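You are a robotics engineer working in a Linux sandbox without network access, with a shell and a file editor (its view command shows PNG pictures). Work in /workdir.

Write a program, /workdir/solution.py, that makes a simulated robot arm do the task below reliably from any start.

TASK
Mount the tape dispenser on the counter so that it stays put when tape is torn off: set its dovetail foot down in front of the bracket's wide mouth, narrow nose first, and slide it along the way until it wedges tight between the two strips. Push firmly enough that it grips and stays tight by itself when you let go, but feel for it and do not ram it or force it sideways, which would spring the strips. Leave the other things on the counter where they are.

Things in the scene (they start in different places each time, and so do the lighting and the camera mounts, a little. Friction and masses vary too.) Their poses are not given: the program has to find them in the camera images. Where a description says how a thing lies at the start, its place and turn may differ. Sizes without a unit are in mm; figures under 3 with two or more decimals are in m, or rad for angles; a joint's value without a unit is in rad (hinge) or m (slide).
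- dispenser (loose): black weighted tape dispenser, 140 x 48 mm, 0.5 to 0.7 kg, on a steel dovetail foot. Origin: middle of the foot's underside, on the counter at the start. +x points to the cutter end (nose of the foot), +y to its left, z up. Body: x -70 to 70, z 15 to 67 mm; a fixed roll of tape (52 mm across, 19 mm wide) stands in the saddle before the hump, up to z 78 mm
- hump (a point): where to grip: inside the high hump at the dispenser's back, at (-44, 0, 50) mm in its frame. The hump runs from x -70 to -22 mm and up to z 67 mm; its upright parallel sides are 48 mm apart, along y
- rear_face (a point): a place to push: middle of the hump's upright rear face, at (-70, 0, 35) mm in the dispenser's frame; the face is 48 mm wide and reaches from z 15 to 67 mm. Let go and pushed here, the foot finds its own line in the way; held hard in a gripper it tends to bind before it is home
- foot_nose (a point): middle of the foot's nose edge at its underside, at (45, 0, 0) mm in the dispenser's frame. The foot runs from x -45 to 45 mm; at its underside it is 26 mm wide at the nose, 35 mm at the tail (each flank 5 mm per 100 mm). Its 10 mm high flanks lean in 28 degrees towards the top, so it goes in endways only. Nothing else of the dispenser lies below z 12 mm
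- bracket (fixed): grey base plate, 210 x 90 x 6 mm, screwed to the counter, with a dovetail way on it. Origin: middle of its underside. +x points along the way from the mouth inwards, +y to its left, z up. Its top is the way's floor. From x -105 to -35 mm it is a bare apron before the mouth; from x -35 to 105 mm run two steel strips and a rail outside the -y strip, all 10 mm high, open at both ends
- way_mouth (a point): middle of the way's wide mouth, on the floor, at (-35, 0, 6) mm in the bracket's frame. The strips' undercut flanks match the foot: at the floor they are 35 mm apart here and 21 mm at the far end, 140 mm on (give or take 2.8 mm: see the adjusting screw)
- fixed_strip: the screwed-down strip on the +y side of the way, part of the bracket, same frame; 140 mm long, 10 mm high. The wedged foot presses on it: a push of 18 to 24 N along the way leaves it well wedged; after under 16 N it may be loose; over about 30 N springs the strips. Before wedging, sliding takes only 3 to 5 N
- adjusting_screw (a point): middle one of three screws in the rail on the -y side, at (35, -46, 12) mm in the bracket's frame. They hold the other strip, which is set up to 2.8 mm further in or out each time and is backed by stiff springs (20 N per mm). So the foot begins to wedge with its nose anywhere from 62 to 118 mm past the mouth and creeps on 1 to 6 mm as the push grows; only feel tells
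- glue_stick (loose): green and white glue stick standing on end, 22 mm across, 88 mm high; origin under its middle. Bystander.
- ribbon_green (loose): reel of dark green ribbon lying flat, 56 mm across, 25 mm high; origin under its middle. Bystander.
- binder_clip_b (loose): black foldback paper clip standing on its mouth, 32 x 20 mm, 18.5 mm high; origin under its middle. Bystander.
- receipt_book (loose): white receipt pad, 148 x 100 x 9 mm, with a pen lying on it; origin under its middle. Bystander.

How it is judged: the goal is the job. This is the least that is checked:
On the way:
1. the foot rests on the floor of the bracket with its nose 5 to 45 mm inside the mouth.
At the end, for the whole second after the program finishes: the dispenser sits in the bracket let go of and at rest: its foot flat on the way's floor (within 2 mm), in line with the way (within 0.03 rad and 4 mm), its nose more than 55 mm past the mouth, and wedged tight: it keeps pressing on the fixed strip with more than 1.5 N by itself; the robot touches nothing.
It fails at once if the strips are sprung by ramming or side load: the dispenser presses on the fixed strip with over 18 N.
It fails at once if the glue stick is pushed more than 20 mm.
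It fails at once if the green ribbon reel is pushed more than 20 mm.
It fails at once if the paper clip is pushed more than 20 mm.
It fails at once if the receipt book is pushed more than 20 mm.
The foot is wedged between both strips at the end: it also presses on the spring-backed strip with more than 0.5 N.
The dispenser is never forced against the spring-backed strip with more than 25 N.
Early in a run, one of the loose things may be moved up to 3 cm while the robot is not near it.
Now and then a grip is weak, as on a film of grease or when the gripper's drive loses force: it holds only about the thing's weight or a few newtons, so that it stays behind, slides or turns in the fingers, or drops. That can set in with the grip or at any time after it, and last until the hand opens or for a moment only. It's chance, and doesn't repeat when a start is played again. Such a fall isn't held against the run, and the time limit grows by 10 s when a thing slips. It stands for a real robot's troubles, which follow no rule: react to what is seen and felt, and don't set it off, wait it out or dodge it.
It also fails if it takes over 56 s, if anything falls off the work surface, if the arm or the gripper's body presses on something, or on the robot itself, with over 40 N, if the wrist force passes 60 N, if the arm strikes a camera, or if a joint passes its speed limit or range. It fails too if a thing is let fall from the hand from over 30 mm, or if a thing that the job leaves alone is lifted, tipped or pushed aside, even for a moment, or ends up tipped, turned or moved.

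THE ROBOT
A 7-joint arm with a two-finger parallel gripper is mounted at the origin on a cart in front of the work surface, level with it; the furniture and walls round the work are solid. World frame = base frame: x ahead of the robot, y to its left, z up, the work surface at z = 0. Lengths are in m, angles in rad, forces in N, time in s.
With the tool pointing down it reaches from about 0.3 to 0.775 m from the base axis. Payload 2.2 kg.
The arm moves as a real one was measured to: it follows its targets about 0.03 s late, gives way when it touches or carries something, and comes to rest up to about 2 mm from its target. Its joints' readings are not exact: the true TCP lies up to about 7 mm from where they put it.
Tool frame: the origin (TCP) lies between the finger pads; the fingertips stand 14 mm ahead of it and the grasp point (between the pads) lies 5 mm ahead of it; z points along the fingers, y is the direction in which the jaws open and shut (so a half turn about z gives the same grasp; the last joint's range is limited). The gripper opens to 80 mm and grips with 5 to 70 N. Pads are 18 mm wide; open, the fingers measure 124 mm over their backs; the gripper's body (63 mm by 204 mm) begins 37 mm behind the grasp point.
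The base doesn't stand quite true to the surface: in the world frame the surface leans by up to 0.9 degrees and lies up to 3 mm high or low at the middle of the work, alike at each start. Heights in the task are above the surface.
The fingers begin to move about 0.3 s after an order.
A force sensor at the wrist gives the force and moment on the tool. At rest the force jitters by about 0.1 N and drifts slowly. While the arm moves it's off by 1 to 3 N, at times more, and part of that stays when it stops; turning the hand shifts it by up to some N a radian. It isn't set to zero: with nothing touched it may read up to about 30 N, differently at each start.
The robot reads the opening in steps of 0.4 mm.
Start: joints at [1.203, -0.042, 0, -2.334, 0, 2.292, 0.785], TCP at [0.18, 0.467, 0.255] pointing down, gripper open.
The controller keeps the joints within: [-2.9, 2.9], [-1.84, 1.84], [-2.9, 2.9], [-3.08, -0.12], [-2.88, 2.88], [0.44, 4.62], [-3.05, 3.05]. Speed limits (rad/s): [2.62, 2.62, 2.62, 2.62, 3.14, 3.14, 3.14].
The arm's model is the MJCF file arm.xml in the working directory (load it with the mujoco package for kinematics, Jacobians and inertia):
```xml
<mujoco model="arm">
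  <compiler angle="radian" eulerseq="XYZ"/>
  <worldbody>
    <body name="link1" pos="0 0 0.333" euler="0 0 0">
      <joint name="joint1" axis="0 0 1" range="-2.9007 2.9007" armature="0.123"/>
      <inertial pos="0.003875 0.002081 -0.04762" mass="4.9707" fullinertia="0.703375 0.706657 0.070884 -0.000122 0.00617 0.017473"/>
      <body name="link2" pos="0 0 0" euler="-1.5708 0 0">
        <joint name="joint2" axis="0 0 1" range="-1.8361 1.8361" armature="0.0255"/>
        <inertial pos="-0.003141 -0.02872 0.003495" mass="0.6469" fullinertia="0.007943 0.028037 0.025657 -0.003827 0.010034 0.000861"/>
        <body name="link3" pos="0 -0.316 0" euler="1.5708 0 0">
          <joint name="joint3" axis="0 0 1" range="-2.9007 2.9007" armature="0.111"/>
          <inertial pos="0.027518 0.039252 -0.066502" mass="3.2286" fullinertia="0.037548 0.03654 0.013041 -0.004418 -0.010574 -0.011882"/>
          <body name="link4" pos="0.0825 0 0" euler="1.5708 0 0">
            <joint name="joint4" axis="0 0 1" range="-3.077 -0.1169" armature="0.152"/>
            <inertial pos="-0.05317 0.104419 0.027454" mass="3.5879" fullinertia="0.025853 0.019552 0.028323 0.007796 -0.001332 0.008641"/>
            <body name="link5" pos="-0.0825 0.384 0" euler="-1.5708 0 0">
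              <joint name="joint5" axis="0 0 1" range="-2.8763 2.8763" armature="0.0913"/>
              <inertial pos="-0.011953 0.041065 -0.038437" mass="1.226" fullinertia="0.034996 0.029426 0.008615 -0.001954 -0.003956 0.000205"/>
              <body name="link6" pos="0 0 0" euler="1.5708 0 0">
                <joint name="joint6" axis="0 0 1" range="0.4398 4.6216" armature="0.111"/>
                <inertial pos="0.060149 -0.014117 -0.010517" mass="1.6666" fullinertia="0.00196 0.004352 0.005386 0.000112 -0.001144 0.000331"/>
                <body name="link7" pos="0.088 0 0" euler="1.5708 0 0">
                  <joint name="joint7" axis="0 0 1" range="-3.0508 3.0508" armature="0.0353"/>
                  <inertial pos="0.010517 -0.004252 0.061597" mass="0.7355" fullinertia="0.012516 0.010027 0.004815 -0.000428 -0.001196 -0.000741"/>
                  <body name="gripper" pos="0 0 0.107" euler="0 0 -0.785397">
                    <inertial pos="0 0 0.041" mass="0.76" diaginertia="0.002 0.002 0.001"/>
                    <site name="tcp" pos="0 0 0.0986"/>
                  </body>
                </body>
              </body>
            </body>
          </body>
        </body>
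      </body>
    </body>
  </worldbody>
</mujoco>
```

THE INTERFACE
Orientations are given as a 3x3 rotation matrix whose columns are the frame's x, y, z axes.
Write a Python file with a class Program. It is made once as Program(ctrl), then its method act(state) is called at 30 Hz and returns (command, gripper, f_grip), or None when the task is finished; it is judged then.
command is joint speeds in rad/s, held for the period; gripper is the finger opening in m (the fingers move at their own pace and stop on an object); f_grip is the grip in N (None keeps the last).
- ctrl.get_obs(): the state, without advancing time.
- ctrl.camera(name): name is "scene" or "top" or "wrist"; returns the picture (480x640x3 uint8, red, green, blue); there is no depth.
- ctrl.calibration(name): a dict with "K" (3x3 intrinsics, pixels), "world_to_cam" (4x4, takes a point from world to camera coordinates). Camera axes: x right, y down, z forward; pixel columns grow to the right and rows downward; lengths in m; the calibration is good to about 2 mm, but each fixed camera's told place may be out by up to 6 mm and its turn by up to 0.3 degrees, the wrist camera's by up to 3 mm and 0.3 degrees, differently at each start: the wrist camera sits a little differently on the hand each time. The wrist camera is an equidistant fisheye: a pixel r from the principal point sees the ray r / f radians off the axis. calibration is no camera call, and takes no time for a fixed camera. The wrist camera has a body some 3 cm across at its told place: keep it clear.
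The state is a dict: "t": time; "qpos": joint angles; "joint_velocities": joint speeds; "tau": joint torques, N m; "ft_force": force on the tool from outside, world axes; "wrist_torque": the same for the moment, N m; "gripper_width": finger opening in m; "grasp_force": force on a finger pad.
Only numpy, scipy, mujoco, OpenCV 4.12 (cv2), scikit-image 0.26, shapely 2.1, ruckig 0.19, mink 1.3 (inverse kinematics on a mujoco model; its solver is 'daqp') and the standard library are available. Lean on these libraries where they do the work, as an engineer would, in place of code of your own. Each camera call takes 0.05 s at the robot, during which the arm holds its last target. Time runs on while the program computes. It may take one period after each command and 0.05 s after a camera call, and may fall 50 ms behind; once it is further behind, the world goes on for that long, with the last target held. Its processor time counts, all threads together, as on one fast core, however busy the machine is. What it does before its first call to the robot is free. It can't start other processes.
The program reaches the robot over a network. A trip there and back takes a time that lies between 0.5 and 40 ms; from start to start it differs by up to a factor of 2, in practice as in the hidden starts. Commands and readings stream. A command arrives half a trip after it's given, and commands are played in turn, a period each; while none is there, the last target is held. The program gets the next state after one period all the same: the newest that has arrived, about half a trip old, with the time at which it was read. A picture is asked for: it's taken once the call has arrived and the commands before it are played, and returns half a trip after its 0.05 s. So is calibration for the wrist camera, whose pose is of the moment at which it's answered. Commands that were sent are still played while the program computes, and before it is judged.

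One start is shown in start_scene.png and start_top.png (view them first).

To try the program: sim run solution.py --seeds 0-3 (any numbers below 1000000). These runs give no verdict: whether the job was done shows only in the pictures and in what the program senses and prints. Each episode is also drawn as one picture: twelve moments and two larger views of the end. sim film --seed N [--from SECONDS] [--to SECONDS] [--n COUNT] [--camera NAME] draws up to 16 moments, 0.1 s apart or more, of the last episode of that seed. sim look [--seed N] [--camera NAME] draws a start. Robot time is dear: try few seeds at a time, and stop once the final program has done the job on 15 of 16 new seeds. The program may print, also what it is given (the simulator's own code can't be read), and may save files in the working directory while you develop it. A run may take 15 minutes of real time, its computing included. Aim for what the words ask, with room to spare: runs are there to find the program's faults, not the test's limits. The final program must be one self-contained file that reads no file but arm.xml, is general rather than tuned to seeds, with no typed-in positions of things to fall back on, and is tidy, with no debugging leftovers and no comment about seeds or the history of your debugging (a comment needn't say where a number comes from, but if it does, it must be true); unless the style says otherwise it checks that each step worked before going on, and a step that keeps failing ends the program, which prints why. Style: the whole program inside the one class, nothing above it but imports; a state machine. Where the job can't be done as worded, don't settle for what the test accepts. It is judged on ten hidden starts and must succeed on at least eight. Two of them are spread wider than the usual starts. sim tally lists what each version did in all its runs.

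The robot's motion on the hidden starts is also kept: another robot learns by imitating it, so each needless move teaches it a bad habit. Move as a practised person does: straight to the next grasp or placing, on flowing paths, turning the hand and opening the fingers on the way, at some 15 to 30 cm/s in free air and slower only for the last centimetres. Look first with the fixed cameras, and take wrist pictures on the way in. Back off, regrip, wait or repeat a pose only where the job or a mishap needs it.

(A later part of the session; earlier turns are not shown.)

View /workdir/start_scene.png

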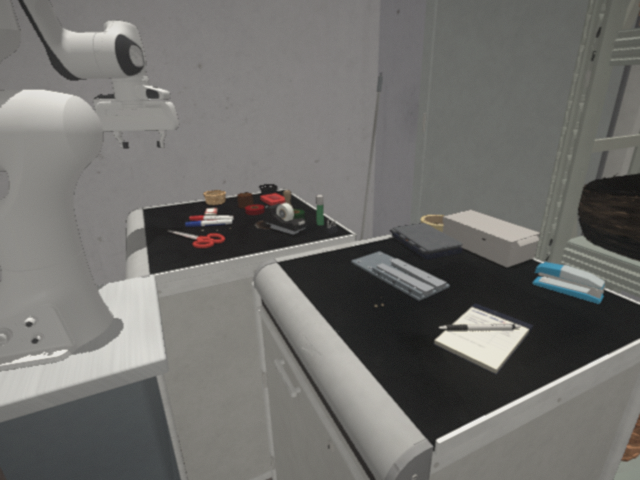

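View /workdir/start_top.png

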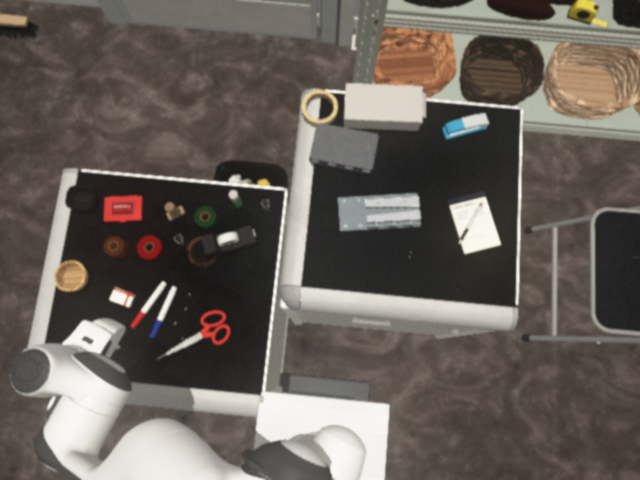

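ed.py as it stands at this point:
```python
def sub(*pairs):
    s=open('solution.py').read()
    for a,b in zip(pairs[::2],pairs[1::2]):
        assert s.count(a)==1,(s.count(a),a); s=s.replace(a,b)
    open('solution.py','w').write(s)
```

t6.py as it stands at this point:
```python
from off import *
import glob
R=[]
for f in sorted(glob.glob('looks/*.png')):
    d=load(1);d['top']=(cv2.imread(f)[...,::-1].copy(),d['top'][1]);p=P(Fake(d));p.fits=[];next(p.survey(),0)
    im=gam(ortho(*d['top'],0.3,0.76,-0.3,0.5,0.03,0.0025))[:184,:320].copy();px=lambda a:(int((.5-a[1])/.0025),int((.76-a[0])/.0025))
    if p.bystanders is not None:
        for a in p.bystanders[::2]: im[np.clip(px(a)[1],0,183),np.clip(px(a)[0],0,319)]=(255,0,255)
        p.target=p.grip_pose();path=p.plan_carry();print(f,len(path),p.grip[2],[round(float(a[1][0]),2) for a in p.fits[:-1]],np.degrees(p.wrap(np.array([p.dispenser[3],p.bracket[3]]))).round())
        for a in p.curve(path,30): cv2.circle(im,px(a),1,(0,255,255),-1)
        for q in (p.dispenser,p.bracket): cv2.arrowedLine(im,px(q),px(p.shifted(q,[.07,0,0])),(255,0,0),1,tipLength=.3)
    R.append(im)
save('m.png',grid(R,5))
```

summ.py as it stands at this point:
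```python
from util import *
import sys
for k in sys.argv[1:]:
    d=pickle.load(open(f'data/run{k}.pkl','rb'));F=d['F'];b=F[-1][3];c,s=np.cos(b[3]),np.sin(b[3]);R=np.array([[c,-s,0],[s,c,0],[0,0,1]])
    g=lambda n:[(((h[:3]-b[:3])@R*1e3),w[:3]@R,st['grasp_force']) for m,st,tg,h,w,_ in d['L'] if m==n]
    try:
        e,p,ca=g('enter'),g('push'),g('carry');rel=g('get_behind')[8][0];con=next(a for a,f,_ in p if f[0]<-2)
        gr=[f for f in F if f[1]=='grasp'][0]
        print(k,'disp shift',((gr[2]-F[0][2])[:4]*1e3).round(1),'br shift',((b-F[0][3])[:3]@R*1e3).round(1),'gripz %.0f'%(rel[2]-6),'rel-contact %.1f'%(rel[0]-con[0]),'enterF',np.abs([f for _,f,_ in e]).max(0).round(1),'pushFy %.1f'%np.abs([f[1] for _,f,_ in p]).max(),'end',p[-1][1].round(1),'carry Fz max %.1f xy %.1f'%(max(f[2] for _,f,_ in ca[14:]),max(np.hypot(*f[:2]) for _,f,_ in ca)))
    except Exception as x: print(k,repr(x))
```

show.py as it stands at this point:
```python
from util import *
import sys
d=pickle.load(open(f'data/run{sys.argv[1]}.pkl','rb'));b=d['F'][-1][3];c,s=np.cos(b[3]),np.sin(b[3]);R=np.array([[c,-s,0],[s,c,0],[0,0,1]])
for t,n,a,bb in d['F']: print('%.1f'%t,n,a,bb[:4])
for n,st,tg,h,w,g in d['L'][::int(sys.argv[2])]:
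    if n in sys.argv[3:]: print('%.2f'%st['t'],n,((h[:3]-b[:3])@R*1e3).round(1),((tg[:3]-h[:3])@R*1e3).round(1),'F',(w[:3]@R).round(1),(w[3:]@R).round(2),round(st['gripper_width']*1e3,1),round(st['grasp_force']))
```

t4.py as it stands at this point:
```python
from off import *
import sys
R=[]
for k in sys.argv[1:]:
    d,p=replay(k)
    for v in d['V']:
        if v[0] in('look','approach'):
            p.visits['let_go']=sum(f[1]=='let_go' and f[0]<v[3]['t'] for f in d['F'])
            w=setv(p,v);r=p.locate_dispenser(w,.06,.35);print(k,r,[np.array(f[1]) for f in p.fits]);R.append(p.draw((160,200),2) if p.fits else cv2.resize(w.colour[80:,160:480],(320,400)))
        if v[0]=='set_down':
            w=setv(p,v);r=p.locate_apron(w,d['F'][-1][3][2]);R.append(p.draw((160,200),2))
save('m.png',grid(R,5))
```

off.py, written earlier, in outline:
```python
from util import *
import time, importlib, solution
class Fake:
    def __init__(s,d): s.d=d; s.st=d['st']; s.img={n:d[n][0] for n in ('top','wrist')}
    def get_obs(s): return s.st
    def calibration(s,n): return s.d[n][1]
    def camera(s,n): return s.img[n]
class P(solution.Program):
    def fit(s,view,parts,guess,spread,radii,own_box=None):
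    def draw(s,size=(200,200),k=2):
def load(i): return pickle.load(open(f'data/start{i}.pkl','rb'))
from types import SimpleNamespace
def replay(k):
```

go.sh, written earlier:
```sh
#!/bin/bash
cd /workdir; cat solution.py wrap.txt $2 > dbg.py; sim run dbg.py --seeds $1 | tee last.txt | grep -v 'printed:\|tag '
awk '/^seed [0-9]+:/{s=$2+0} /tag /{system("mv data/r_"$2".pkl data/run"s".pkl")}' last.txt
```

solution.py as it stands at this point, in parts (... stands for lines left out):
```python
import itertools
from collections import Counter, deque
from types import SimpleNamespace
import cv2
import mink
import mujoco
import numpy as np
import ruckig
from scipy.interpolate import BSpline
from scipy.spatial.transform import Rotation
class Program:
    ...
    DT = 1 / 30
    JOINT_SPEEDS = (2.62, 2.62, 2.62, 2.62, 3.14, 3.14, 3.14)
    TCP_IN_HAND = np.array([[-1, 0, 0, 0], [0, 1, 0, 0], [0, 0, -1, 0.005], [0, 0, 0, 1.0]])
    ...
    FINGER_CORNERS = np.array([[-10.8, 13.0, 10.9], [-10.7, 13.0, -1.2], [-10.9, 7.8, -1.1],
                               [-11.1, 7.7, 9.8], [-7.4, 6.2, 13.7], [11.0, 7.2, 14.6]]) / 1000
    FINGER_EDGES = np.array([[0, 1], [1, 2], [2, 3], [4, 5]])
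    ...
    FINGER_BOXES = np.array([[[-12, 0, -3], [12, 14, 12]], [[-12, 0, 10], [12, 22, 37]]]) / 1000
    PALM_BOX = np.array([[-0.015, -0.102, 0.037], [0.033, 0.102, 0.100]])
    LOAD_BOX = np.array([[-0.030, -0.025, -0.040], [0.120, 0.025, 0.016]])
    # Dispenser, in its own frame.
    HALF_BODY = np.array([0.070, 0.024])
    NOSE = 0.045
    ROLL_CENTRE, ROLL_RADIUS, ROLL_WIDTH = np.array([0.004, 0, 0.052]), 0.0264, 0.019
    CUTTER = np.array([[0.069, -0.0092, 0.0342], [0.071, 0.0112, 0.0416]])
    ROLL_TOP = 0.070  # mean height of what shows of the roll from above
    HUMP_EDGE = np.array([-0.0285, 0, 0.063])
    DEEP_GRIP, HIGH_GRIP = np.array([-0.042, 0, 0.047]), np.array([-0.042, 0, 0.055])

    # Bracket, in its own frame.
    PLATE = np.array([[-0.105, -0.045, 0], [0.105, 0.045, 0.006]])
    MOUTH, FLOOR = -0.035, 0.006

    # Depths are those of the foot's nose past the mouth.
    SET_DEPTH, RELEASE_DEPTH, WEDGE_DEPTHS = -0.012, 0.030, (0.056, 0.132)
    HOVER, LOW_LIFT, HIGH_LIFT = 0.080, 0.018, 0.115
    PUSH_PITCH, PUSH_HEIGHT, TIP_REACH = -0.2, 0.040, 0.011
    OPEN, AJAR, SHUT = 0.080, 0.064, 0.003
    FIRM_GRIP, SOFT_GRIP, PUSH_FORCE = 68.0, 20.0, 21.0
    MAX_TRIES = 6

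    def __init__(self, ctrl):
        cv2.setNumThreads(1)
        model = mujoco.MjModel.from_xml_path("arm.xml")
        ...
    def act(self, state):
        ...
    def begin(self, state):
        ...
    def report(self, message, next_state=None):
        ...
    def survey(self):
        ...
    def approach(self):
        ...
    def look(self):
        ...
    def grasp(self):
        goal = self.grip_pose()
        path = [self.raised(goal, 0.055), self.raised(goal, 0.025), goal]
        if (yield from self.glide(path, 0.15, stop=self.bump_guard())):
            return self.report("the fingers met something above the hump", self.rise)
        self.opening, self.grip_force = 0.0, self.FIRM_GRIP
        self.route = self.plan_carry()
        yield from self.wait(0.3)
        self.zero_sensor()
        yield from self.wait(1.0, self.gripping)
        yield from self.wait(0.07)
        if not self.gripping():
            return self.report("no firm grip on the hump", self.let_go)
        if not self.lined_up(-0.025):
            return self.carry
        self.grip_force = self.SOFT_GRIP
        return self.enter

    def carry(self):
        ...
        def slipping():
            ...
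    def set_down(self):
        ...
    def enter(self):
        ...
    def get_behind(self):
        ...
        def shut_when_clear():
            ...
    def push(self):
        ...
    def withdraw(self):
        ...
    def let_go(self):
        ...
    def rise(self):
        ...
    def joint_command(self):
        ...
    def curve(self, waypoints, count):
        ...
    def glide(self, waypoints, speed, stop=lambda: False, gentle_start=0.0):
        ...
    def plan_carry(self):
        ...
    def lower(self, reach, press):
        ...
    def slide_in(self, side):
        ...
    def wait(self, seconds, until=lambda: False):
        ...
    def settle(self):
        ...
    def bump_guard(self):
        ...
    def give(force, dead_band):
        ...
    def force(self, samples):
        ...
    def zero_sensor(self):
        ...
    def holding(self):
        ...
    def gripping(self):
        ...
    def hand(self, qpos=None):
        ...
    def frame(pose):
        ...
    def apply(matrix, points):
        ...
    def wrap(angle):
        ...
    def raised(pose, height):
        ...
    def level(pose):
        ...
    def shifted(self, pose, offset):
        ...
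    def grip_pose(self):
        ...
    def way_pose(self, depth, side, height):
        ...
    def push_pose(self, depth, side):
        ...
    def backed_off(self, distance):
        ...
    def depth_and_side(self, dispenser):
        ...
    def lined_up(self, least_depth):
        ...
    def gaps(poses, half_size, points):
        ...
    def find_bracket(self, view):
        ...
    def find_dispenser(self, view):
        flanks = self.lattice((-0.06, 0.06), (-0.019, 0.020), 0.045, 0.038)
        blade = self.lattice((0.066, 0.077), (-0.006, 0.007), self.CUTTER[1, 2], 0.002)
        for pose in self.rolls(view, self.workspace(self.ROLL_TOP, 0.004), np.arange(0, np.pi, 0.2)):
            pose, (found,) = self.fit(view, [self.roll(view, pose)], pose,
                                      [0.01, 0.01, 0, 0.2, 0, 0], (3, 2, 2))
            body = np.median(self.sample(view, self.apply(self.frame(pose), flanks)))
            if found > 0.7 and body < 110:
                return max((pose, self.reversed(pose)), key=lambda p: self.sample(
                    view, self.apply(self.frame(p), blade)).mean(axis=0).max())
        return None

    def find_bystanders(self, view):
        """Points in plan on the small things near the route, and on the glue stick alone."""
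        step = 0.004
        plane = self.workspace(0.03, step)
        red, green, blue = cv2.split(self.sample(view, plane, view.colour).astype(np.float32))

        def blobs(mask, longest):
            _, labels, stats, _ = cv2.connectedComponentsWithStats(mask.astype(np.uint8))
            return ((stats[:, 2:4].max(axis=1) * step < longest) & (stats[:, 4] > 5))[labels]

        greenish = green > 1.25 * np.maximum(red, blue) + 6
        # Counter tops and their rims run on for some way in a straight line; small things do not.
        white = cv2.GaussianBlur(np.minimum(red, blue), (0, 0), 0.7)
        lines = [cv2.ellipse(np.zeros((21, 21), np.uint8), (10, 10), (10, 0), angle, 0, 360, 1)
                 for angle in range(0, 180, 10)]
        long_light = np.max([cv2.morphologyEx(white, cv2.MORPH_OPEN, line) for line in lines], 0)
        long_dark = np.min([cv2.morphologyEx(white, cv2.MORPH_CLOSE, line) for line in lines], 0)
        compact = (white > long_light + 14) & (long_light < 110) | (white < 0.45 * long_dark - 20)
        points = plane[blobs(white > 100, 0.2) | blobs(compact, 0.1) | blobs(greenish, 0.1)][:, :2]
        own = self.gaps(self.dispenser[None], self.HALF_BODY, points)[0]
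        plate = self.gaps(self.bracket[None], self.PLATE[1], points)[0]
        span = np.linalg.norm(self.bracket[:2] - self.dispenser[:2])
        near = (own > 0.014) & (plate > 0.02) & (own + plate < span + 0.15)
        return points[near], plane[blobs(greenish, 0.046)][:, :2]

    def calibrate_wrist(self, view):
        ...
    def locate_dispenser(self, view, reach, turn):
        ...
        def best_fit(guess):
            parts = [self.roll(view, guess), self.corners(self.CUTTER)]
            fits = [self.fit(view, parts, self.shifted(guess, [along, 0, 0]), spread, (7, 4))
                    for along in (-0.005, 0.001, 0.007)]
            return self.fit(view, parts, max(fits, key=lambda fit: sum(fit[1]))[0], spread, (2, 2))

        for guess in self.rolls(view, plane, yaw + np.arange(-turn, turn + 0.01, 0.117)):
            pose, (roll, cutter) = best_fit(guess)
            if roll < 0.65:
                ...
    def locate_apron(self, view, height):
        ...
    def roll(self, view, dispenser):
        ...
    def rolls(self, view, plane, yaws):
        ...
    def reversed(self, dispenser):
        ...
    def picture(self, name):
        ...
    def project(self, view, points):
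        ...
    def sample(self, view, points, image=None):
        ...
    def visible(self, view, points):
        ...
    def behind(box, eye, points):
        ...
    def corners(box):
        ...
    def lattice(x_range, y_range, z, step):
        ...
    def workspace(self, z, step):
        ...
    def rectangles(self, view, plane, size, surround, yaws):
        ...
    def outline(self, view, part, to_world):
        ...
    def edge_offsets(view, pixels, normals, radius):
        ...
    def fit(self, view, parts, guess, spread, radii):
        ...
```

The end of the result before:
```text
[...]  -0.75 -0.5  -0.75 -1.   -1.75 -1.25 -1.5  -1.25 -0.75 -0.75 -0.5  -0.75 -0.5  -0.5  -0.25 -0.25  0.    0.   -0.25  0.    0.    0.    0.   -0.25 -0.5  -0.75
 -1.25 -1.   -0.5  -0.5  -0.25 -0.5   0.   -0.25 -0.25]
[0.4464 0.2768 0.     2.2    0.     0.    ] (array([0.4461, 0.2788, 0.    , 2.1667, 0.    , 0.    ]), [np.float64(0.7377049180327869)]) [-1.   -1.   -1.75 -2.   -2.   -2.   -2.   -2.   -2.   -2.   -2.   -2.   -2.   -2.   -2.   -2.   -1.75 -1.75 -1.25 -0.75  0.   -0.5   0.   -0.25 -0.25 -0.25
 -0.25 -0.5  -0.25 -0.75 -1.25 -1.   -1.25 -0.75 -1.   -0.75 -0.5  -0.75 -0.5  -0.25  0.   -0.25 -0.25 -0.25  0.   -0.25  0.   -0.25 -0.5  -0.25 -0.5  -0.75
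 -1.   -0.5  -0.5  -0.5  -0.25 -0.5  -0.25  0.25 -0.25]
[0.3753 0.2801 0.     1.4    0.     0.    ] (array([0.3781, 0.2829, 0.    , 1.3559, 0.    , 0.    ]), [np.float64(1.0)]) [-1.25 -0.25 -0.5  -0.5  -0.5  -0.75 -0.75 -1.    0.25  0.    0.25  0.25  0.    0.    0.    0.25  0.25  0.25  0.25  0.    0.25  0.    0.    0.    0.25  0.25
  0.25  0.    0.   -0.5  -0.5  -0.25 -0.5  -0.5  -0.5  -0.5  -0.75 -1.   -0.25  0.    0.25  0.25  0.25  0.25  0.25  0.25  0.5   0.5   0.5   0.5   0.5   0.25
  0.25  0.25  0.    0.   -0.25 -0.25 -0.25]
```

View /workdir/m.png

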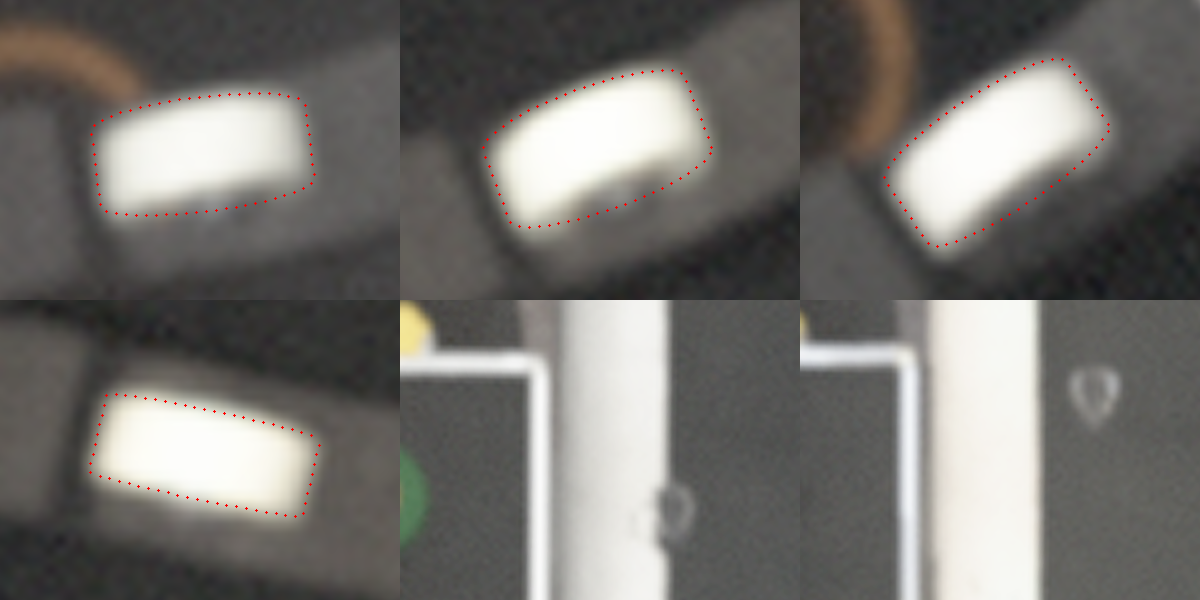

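```bash
cd /workdir; python3 - <<'E'
from ed import sub
sub("found > 0.7 and body","found > 0.5 and body","if roll < 0.65:","if roll < 0.55:",
"(white > long_light + 14) & (long_light < 110) | (white < 0.45 * long_dark - 20)","(white > long_light + 12) & (long_light < 110) | (white < 0.65 * long_dark - 15)",
"[-0.042, 0, 0.055]","[-0.042, 0, 0.057]","0.080, 0.064, 0.003","0.080, 0.066, 0.003",
"        goal = self.grip_pose()\n        path","        goal, self.opening = self.grip_pose(), self.AJAR\n        path")
E
python3 t6.py | awk '$2==5'; bash go.sh 510,511,513,521,526,529,532; python3 summ.py 510 511 513 521 526 529 532
```

View /workdir/m.png

```text
looks/511.png 5 0.057 [0.96, 0.7] [-69. -72.]
looks/521.png 5 0.047 [0.95, 1.0] [-105. -107.]
seed 510: ran (17.42 s, 0.16 s of it while the program computed)
  peaks (forces smoothed over 0.04 s; joint_speed as a share of its limit): {'wrist_N': 20.92, 'joint_speed': 0.4}
    16.1 s: wedged with 20.8 N, nose 123 mm in
    approach@0.0 look@2.3 grasp@2.3 carry@4.0 set_down@6.7 enter@8.1 get_behind@9.3 push@11.0 withdraw@15.2 end@16.1
seed 511: ran (16.91 s, 0.17 s of it while the program computed)
  peaks (forces smoothed over 0.04 s; joint_speed as a share of its limit): {'wrist_N': 21.27, 'joint_speed': 0.34}
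    15.6 s: wedged with 20.8 N, nose 95 mm in
    approach@0.0 look@2.5 grasp@2.5 carry@4.2 set_down@7.3 enter@8.6 get_behind@9.8 push@11.5 withdraw@14.7 end@15.6
seed 513: ran (19.96 s, 0.18 s of it while the program computed)
  peaks (forces smoothed over 0.04 s; joint_speed as a share of its limit): {'wrist_N': 21.08, 'joint_speed': 0.32}
    4.5 s: the dispenser slipped on the way
    18.6 s: wedged with 20.8 N, nose 84 mm in
    approach@0.0 look@2.5 grasp@2.5 carry@4.3 let_go@4.5 rise@5.3 look@6.4 grasp@6.4 carry@8.1 set_down@10.5 enter@11.9 get_behind@13.2 push@14.9 withdraw@17.7 end@18.6
seed 521: ran (22.42 s, 0.17 s of it while the program computed)
  peaks (forces smoothed over 0.04 s; joint_speed as a share of its limit): {'wrist_N': 20.98, 'joint_speed': 0.24}
    7.2 s: the dispenser slipped on the way
    21.1 s: wedged with 21.0 N, nose 87 mm in
    approach@0.0 look@2.1 grasp@2.1 carry@3.9 let_go@7.2 rise@9.9 look@10.9 grasp@10.9 carry@12.6 set_down@13.4 enter@14.5 get_behind@15.7 push@17.4 withdraw@20.2 end@21.1
seed 526: ran (16.49 s, 0.2 s of it while the program computed)
  peaks (forces smoothed over 0.04 s; joint_speed as a share of its limit): {'wrist_N': 21.21, 'joint_speed': 0.4}
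    15.2 s: wedged with 21.0 N, nose 102 mm in
    approach@0.0 look@2.4 grasp@2.4 carry@4.1 set_down@6.6 enter@7.8 get_behind@9.0 push@10.7 withdraw@14.2 end@15.2
seed 529: ran (15.32 s, 0.17 s of it while the program computed)
  peaks (forces smoothed over 0.04 s; joint_speed as a share of its limit): {'wrist_N': 21.03, 'joint_speed': 0.36}
    14.0 s: wedged with 21.0 N, nose 85 mm in
    approach@0.0 look@2.2 grasp@2.2 carry@4.0 set_down@6.2 enter@7.4 get_behind@8.7 push@10.3 withdraw@13.1 end@14.0
seed 532: ran (16.56 s, 0.16 s of it while the program computed)
  peaks (forces smoothed over 0.04 s; joint_speed as a share of its limit): {'wrist_N': 20.86, 'joint_speed': 0.44}
    15.2 s: wedged with 20.8 N, nose 100 mm in
    approach@0.0 look@2.2 grasp@2.2 carry@3.9 set_down@6.7 enter@8.0 get_behind@9.3 push@10.9 withdraw@14.3 end@15.2
seed 510 drawn, picture: /workdir/pics/film_35_510.png
seed 511 drawn, picture: /workdir/pics/film_35_511.png
seed 513 drawn, picture: /workdir/pics/film_35_513.png
seed 521 drawn, picture: /workdir/pics/film_35_521.png
seed 526 drawn, picture: /workdir/pics/film_35_526.png
seed 529 drawn, picture: /workdir/pics/film_35_529.png
seed 532 drawn, picture: /workdir/pics/film_35_532.png
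7 run
510 disp shift [ 12.9  -5.9   6.2 -37.5] br shift [ 7.3 16.   6.6] gripz 47 rel-contact 35.9 enterF [5.  4.6 4.3] pushFy 3.9 end [-20.9  -2.3   1.7] carry Fz max -4.8 xy 2.2
511 disp shift [-0.9  5.1  6.1 28.3] br shift [-4.9  5.2  8.5] gripz 57 rel-contact 34.6 enterF [4.6 2.7 3.2] pushFy 3.1 end [-20.8  -2.    1.8] carry Fz max -1.9 xy 1.8
513 disp shift [-29.4  13.1   6.9   8.9] br shift [ 4.2 -0.4  4.8] gripz 57 rel-contact 37.7 enterF [5.1 4.3 5. ] pushFy 2.6 end [-20.7  -1.8   1.1] carry Fz max -4.0 xy 2.0
521 disp shift [  3.5   0.9   3.9 -32.2] br shift [-0.7  5.   5.7] gripz 47 rel-contact 36.8 enterF [5.9 2.3 5. ] pushFy 0.9 end [-21.    0.7  -1.1] carry Fz max -1.0 xy 5.4
526 disp shift [-5.1  9.5  6.7 89.3] br shift [-7.2  2.7  5.8] gripz 47 rel-contact 35.2 enterF [4.1 2.  3.6] pushFy 3.5 end [-21.   -2.2   1.6] carry Fz max -3.9 xy 1.6
529 disp shift [-4.  -7.7  2.  34.3] br shift [8.7 3.3 1.7] gripz 47 rel-contact 41.7 enterF [5.4 4.2 8.1] pushFy 2.1 end [-21.   -1.7  -0.5] carry Fz max -4.3 xy 2.2
532 disp shift [-0.2 -6.6  5.9 64.1] br shift [10.4  3.2  5.1] gripz 47 rel-contact 36.3 enterF [3.9 3.3 2.7] pushFy 3.7 end [-20.9  -2.    1.7] carry Fz max -3.9 xy 1.7
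```

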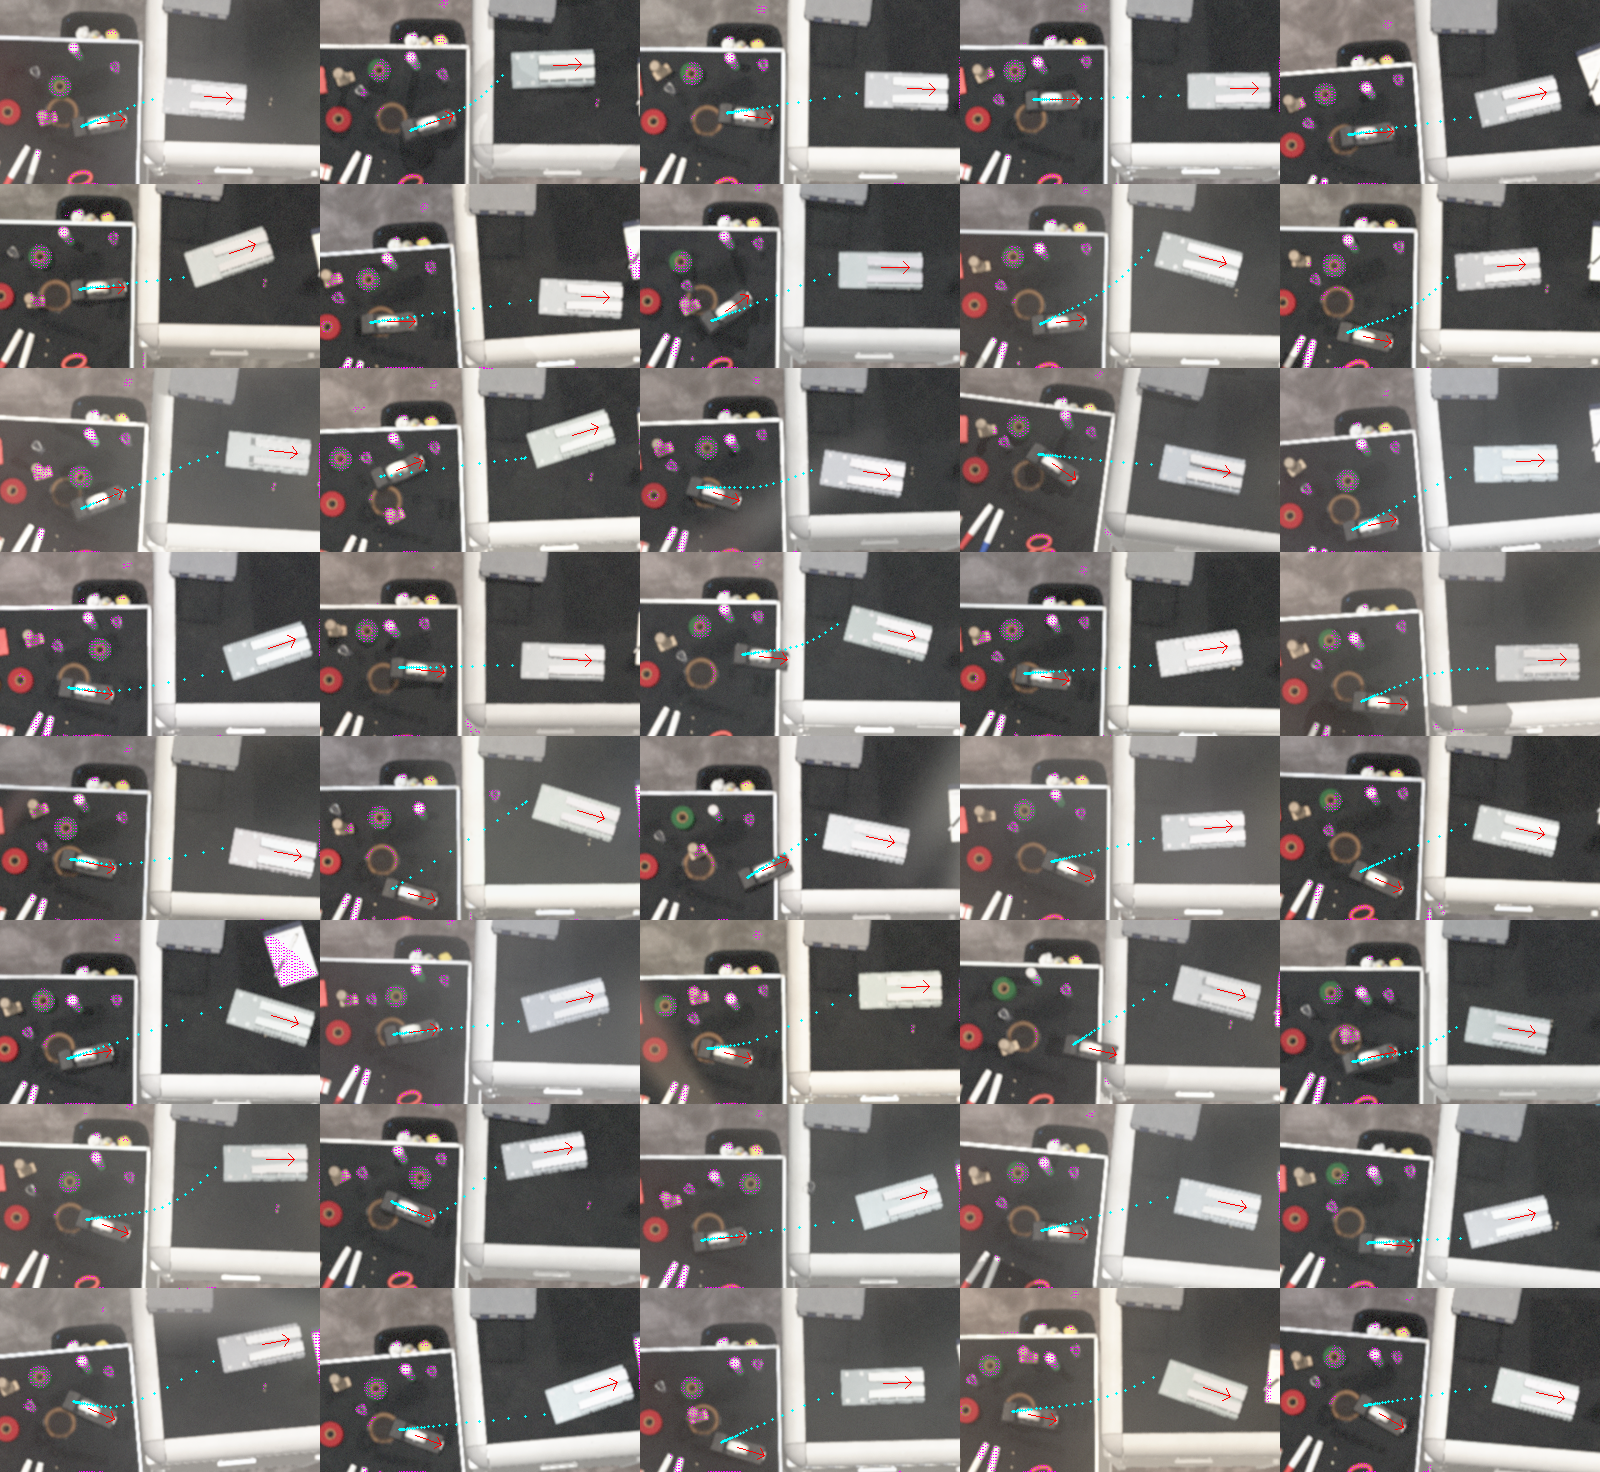

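```bash
cd /workdir; python3 show.py 521 2 carry let_go | awk '$1>6.5 && $1<7.7 && /F/'; python3 show.py 513 1 carry let_go | awk '$1<4.8 && /F/'; python3 t4.py 529 510 511 513 521 526| cut -c1-150; cat > t8.py <<'E'
from off import *
import sys
for k in sys.argv[1:]:
    d,p=replay(k);h=p.hand_to_cam;v=[v for v in d['V'] if v[0]=='look'][0]
    print(k,(np.linalg.inv(h)@v[6])[:3,3]*1e3,np.abs(v[3]['joint_velocities']).max(),[f for f in d['F'] if f[1]=='grasp'][0][2][2]*1e3)
    w=setv(p,v);p.hand_to_cam=h;p.calibrate_wrist(w);print('   ',p.last[2][0][:3]*1e3,p.last[2][1])
E
python3 t8.py 0 2 5 6 510 511 513 521 526 529 532
```

View /workdir/m.png

```text
6.56 carry [-186.5  -96.4  176.3] [ 9.5 14.4  2.9] F [-0.3 -0.6 -6.4] [0.62 0.34 0.2 ] 46.9 68
6.62 carry [-177.9  -86.3  175.9] [ 9.6 14.5  2.8] F [-1.   0.6 -5.7] [0.61 0.34 0.19] 46.9 68
6.69 carry [-169.4  -76.2  175.4] [ 9.6 14.5  2.7] F [-0.6 -0.2 -6.2] [0.65 0.34 0.16] 46.9 68
6.76 carry [-160.8  -66.   174.9] [ 9.6 14.6  2.5] F [ 0.5 -0.3 -5.5] [0.63 0.32 0.17] 46.9 68
6.83 carry [-152.2  -55.9  174.2] [ 9.6 14.6  2.2] F [-0.6 -0.2 -5.9] [0.64 0.33 0.19] 46.9 68
6.89 carry [-143.6  -45.8  173.2] [ 9.5 14.7  1.5] F [-0.   0.4 -5.4] [0.64 0.34 0.19] 46.9 68
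6.96 carry [-135.   -35.8  171.9] [ 7.7 12.6 -2.9] F [-0.4 -0.6 -5.1] [0.64 0.36 0.19] 46.9 68
7.03 carry [-126.8  -26.2  169.3] [ -0.5   3.  -13.7] F [ 1.6  1.2 -3.1] [0.85 0.17 0.2 ] 46.9 68
7.09 carry [-121.3  -21.2  161.4] [ -5.9  -2.  -18.6] F [ 3.6  3.7 -1.7] [ 1.09 -0.14  0.22] 46.9 68
7.16 carry [-121.9  -22.3  146.5] [-5.4 -0.9 -7.9] F [ 1.6  0.6 -5.8] [0.73 0.09 0.18] 46.9 68
7.22 let_go [-126.1  -24.6  131.2] [-1.2  1.4  4.7] F [ -0.6  -0.9 -10.6] [0.5  0.52 0.2 ] 46.9 68
7.29 let_go [-129.1  -25.1  124.6] [1.8 2.  6. ] F [-1.9 -0.9 -9.9] [0.53 0.58 0.19] 46.9 68
7.36 let_go [-129.2  -24.4  125.5] [ 1.9  1.2 -0.3] F [-0.9  0.5 -5.1] [0.67 0.43 0.19] 46.9 68
7.42 let_go [-127.7  -23.9  126. ] [ 0.4  0.7 -6.1] F [ 0.3  0.3 -3.4] [0.68 0.27 0.2 ] 46.9 68
7.49 let_go [-126.6  -24.4  122.2] [-0.7  1.2 -7.7] F [ 0.6 -0.4 -3.7] [0.6  0.24 0.19] 46.9 68
7.56 let_go [-126.6  -24.7  114.9] [-0.7  1.5 -5.7] F [-0.4 -0.1 -5.6] [0.62 0.34 0.17] 46.9 68
7.62 let_go [-126.7  -24.6  106.8] [-0.6  1.4 -2.9] F [-0.1 -0.4 -6.9] [0.66 0.37 0.18] 46.9 68
7.69 let_go [-126.7  -24.6  100.2] [-0.6  1.4 -1.6] F [ 0.   0.1 -6.5] [0.65 0.37 0.19] 46.9 68
4.27 carry [-432.2  -76.4   59.1] [-0.3 -0.2  0.3] F [ 0.1  1.1 -1.1] [-0.2   0.39 -0.37] 46.9 68
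4.30 carry [-432.2  -76.4   59.1] [-0.3 -0.2  0.4] F [-0.2  1.  -1.1] [-0.23  0.47 -0.38] 46.9 68
4.33 carry [-432.2  -76.4   59. ] [-0.3 -0.2  0.7] F [-0.   1.2 -1.2] [-0.23  0.44 -0.37] 46.9 68
4.37 carry [-432.2  -76.4   59.1] [-0.3 -0.3  1.2] F [0.5 1.5 0.2] [-0.1   0.36 -0.29] 46.9 51
4.40 carry [-432.2  -76.2   59.2] [-0.2 -0.4  1.6] F [ 0.8  1.1 -0.8] [-0.23  0.23 -0.26] 47.2 30
4.43 carry [-432.2  -76.2   59.2] [-0.3 -0.5  1.6] F [ 0.9  1.1 -1.1] [-0.22  0.22 -0.25] 47.2 26
4.47 let_go [-432.2  -76.1   59.3] [-0.3 -0.5  0.7] F [ 1.1  1.2 -1.4] [-0.18  0.19 -0.27] 47.2 25
4.50 let_go [-432.2  -76.1   59.2] [-0.3 -0.5 -0.1] F [ 1.1  1.1 -1.3] [-0.19  0.15 -0.27] 47.2 20
4.53 let_go [-432.1  -76.1   59.3] [-0.3 -0.5 -1. ] F [ 1.1  1.1 -0.9] [-0.19  0.19 -0.28] 47.2 20
4.57 let_go [-432.1  -76.1   59.2] [-0.3 -0.5 -1.8] F [1.1 0.8 0.6] [-0.26  0.18 -0.26] 47.2 20
4.60 let_go [-432.1  -76.2   59.2] [-0.3 -0.5 -2.1] F [1.1 0.6 2. ] [-0.31  0.13 -0.3 ] 47.2 20
4.63 let_go [-432.1  -76.2   59.1] [-0.3 -0.5 -2.5] F [1.3 0.5 3.3] [-0.35  0.13 -0.3 ] 47.2 20
4.67 let_go [-432.1  -76.2   59.1] [-0.3 -0.4 -2.9] F [1.2 0.6 3.8] [-0.37  0.14 -0.32] 47.2 20
4.70 let_go [-432.1  -76.2   59.1] [-0.3 -0.4 -3.2] F [1.3 0.6 4.7] [-0.39  0.13 -0.32] 47.2 20
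4.73 let_go [-432.1  -76.2   59.1] [-0.3 -0.4 -3.6] F [1.2 0.3 5.2] [-0.41  0.14 -0.32] 47.2 20
4.77 let_go [-432.1  -76.2   59.1] [-0.3 -0.4 -2.6] F [1.2 0.3 6. ] [-0.42  0.13 -0.32] 47.2 20
529 [ 0.4308  0.2789  0.002   4.961   0.0031 -0.0002] [array([0.4085, 0.4545]), array([0.4143, 0.4545]), array([0.7164, 0.6667]), array([0.8358, 0.714
510 [0.4579 0.2637 0.0062 5.1321 0.0034 0.0001] [array([0.2571, 0.4091]), array([0.2817, 0.4545]), array([0.8615, 0.619 ]), array([0.9077, 0.6667])]
511 [ 0.5521  0.3102  0.0061  5.0605  0.0014 -0.0002] [array([0.3889, 0.4091]), array([0.5507, 0.1429]), array([0.7794, 0.619 ]), array([0.75 , 0.619]
513 [ 0.4903  0.3017  0.0069  4.251   0.0039 -0.0002] [array([0.3833, 0.3684]), array([0.3906, 0.35  ]), array([0.4615, 0.4   ]), array([0.7273, 0.6  
513 [ 0.4891  0.3002  0.0049 -2.0419  0.0216  0.0092] [array([0.4394, 0.35  ]), array([0.6716, 0.9524]), array([0.8615, 0.8   ]), array([0.9219, 0.95 
521 [0.394  0.2755 0.0039 4.4156 0.0099 0.    ] [array([0.3247, 0.5217]), array([0.75, 1.  ]), array([0.8841, 0.7619]), array([1., 1.])]
521 [ 0.6035 -0.0648  0.0112 -1.9186  0.0201 -0.0216] [array([0.6087, 0.4762]), array([0.9118, 0.6667]), array([0.9118, 0.619 ]), array([0.9254, 0.619
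526 [ 0.48    0.2957  0.0067  4.9531  0.0021 -0.0002] [array([0.4247, 0.4091]), array([0.7465, 0.5909]), array([0.7083, 0.6364]), array([0.8472, 1.   
0 [ 2.0927  1.4809 -0.3681] 0.013235118622768674 2.0988390936437487
    [ 2.1456  1.4368 -0.533 ] [np.float64(0.7413793103448276)]
2 [ 2.7612  0.6343 -1.4776] 0.01029782525654408 5.876842570564756
    [ 2.7748  0.6204 -1.4676] [np.float64(0.8448275862068966)]
5 [-1.2817  1.0373 -2.6738] 0.009149431797068936 3.65612655531857
    [-1.2771  0.9748 -2.8609] [np.float64(0.8620689655172413)]
6 [0.5507 1.3612 0.7168] 0.013409833794912564 6.108105982270732
    [0.6092 1.3514 0.6505] [np.float64(0.8305084745762712)]
510 [ 0.3128  1.7452 -0.3813] 0.01207036833835907 6.19856423131044
    [ 0.369   1.7198 -0.5968] [np.float64(0.8305084745762712)]
511 [ 1.5264 -0.1213 -0.9654] 0.007045198344746519 6.075943289780827
    [ 1.51   -0.1564 -0.9651] [np.float64(0.7586206896551724)]
513 [ 0.8101  0.2483 -0.1632] 0.005804637984450213 6.946980616633049
    [ 0.8194  0.1915 -0.2123] [np.float64(0.864406779661017)]
521 [-0.9603 -1.1539 -1.1573] 0.012035966258569265 3.9286038130432726
    [-0.9685 -1.2039 -1.338 ] [np.float64(0.8135593220338984)]
526 [ 1.9769  2.3582 -0.9024] 0.010416328018936594 6.695251814550944
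    [ 1.9944  2.3335 -1.0317] [np.float64(0.8793103448275862)]
529 [-0.2827  1.9644 -2.1535] 0.012360550638518517 2.0173918268782525
    [-0.2177  1.9461 -2.3274] [np.float64(0.8620689655172413)]
532 [-0.5822 -0.7307 -1.23  ] 0.010888123188423294 5.9070811249667985
    [-0.576  -0.7674 -1.2813] [np.float64(0.864406779661017)]
```

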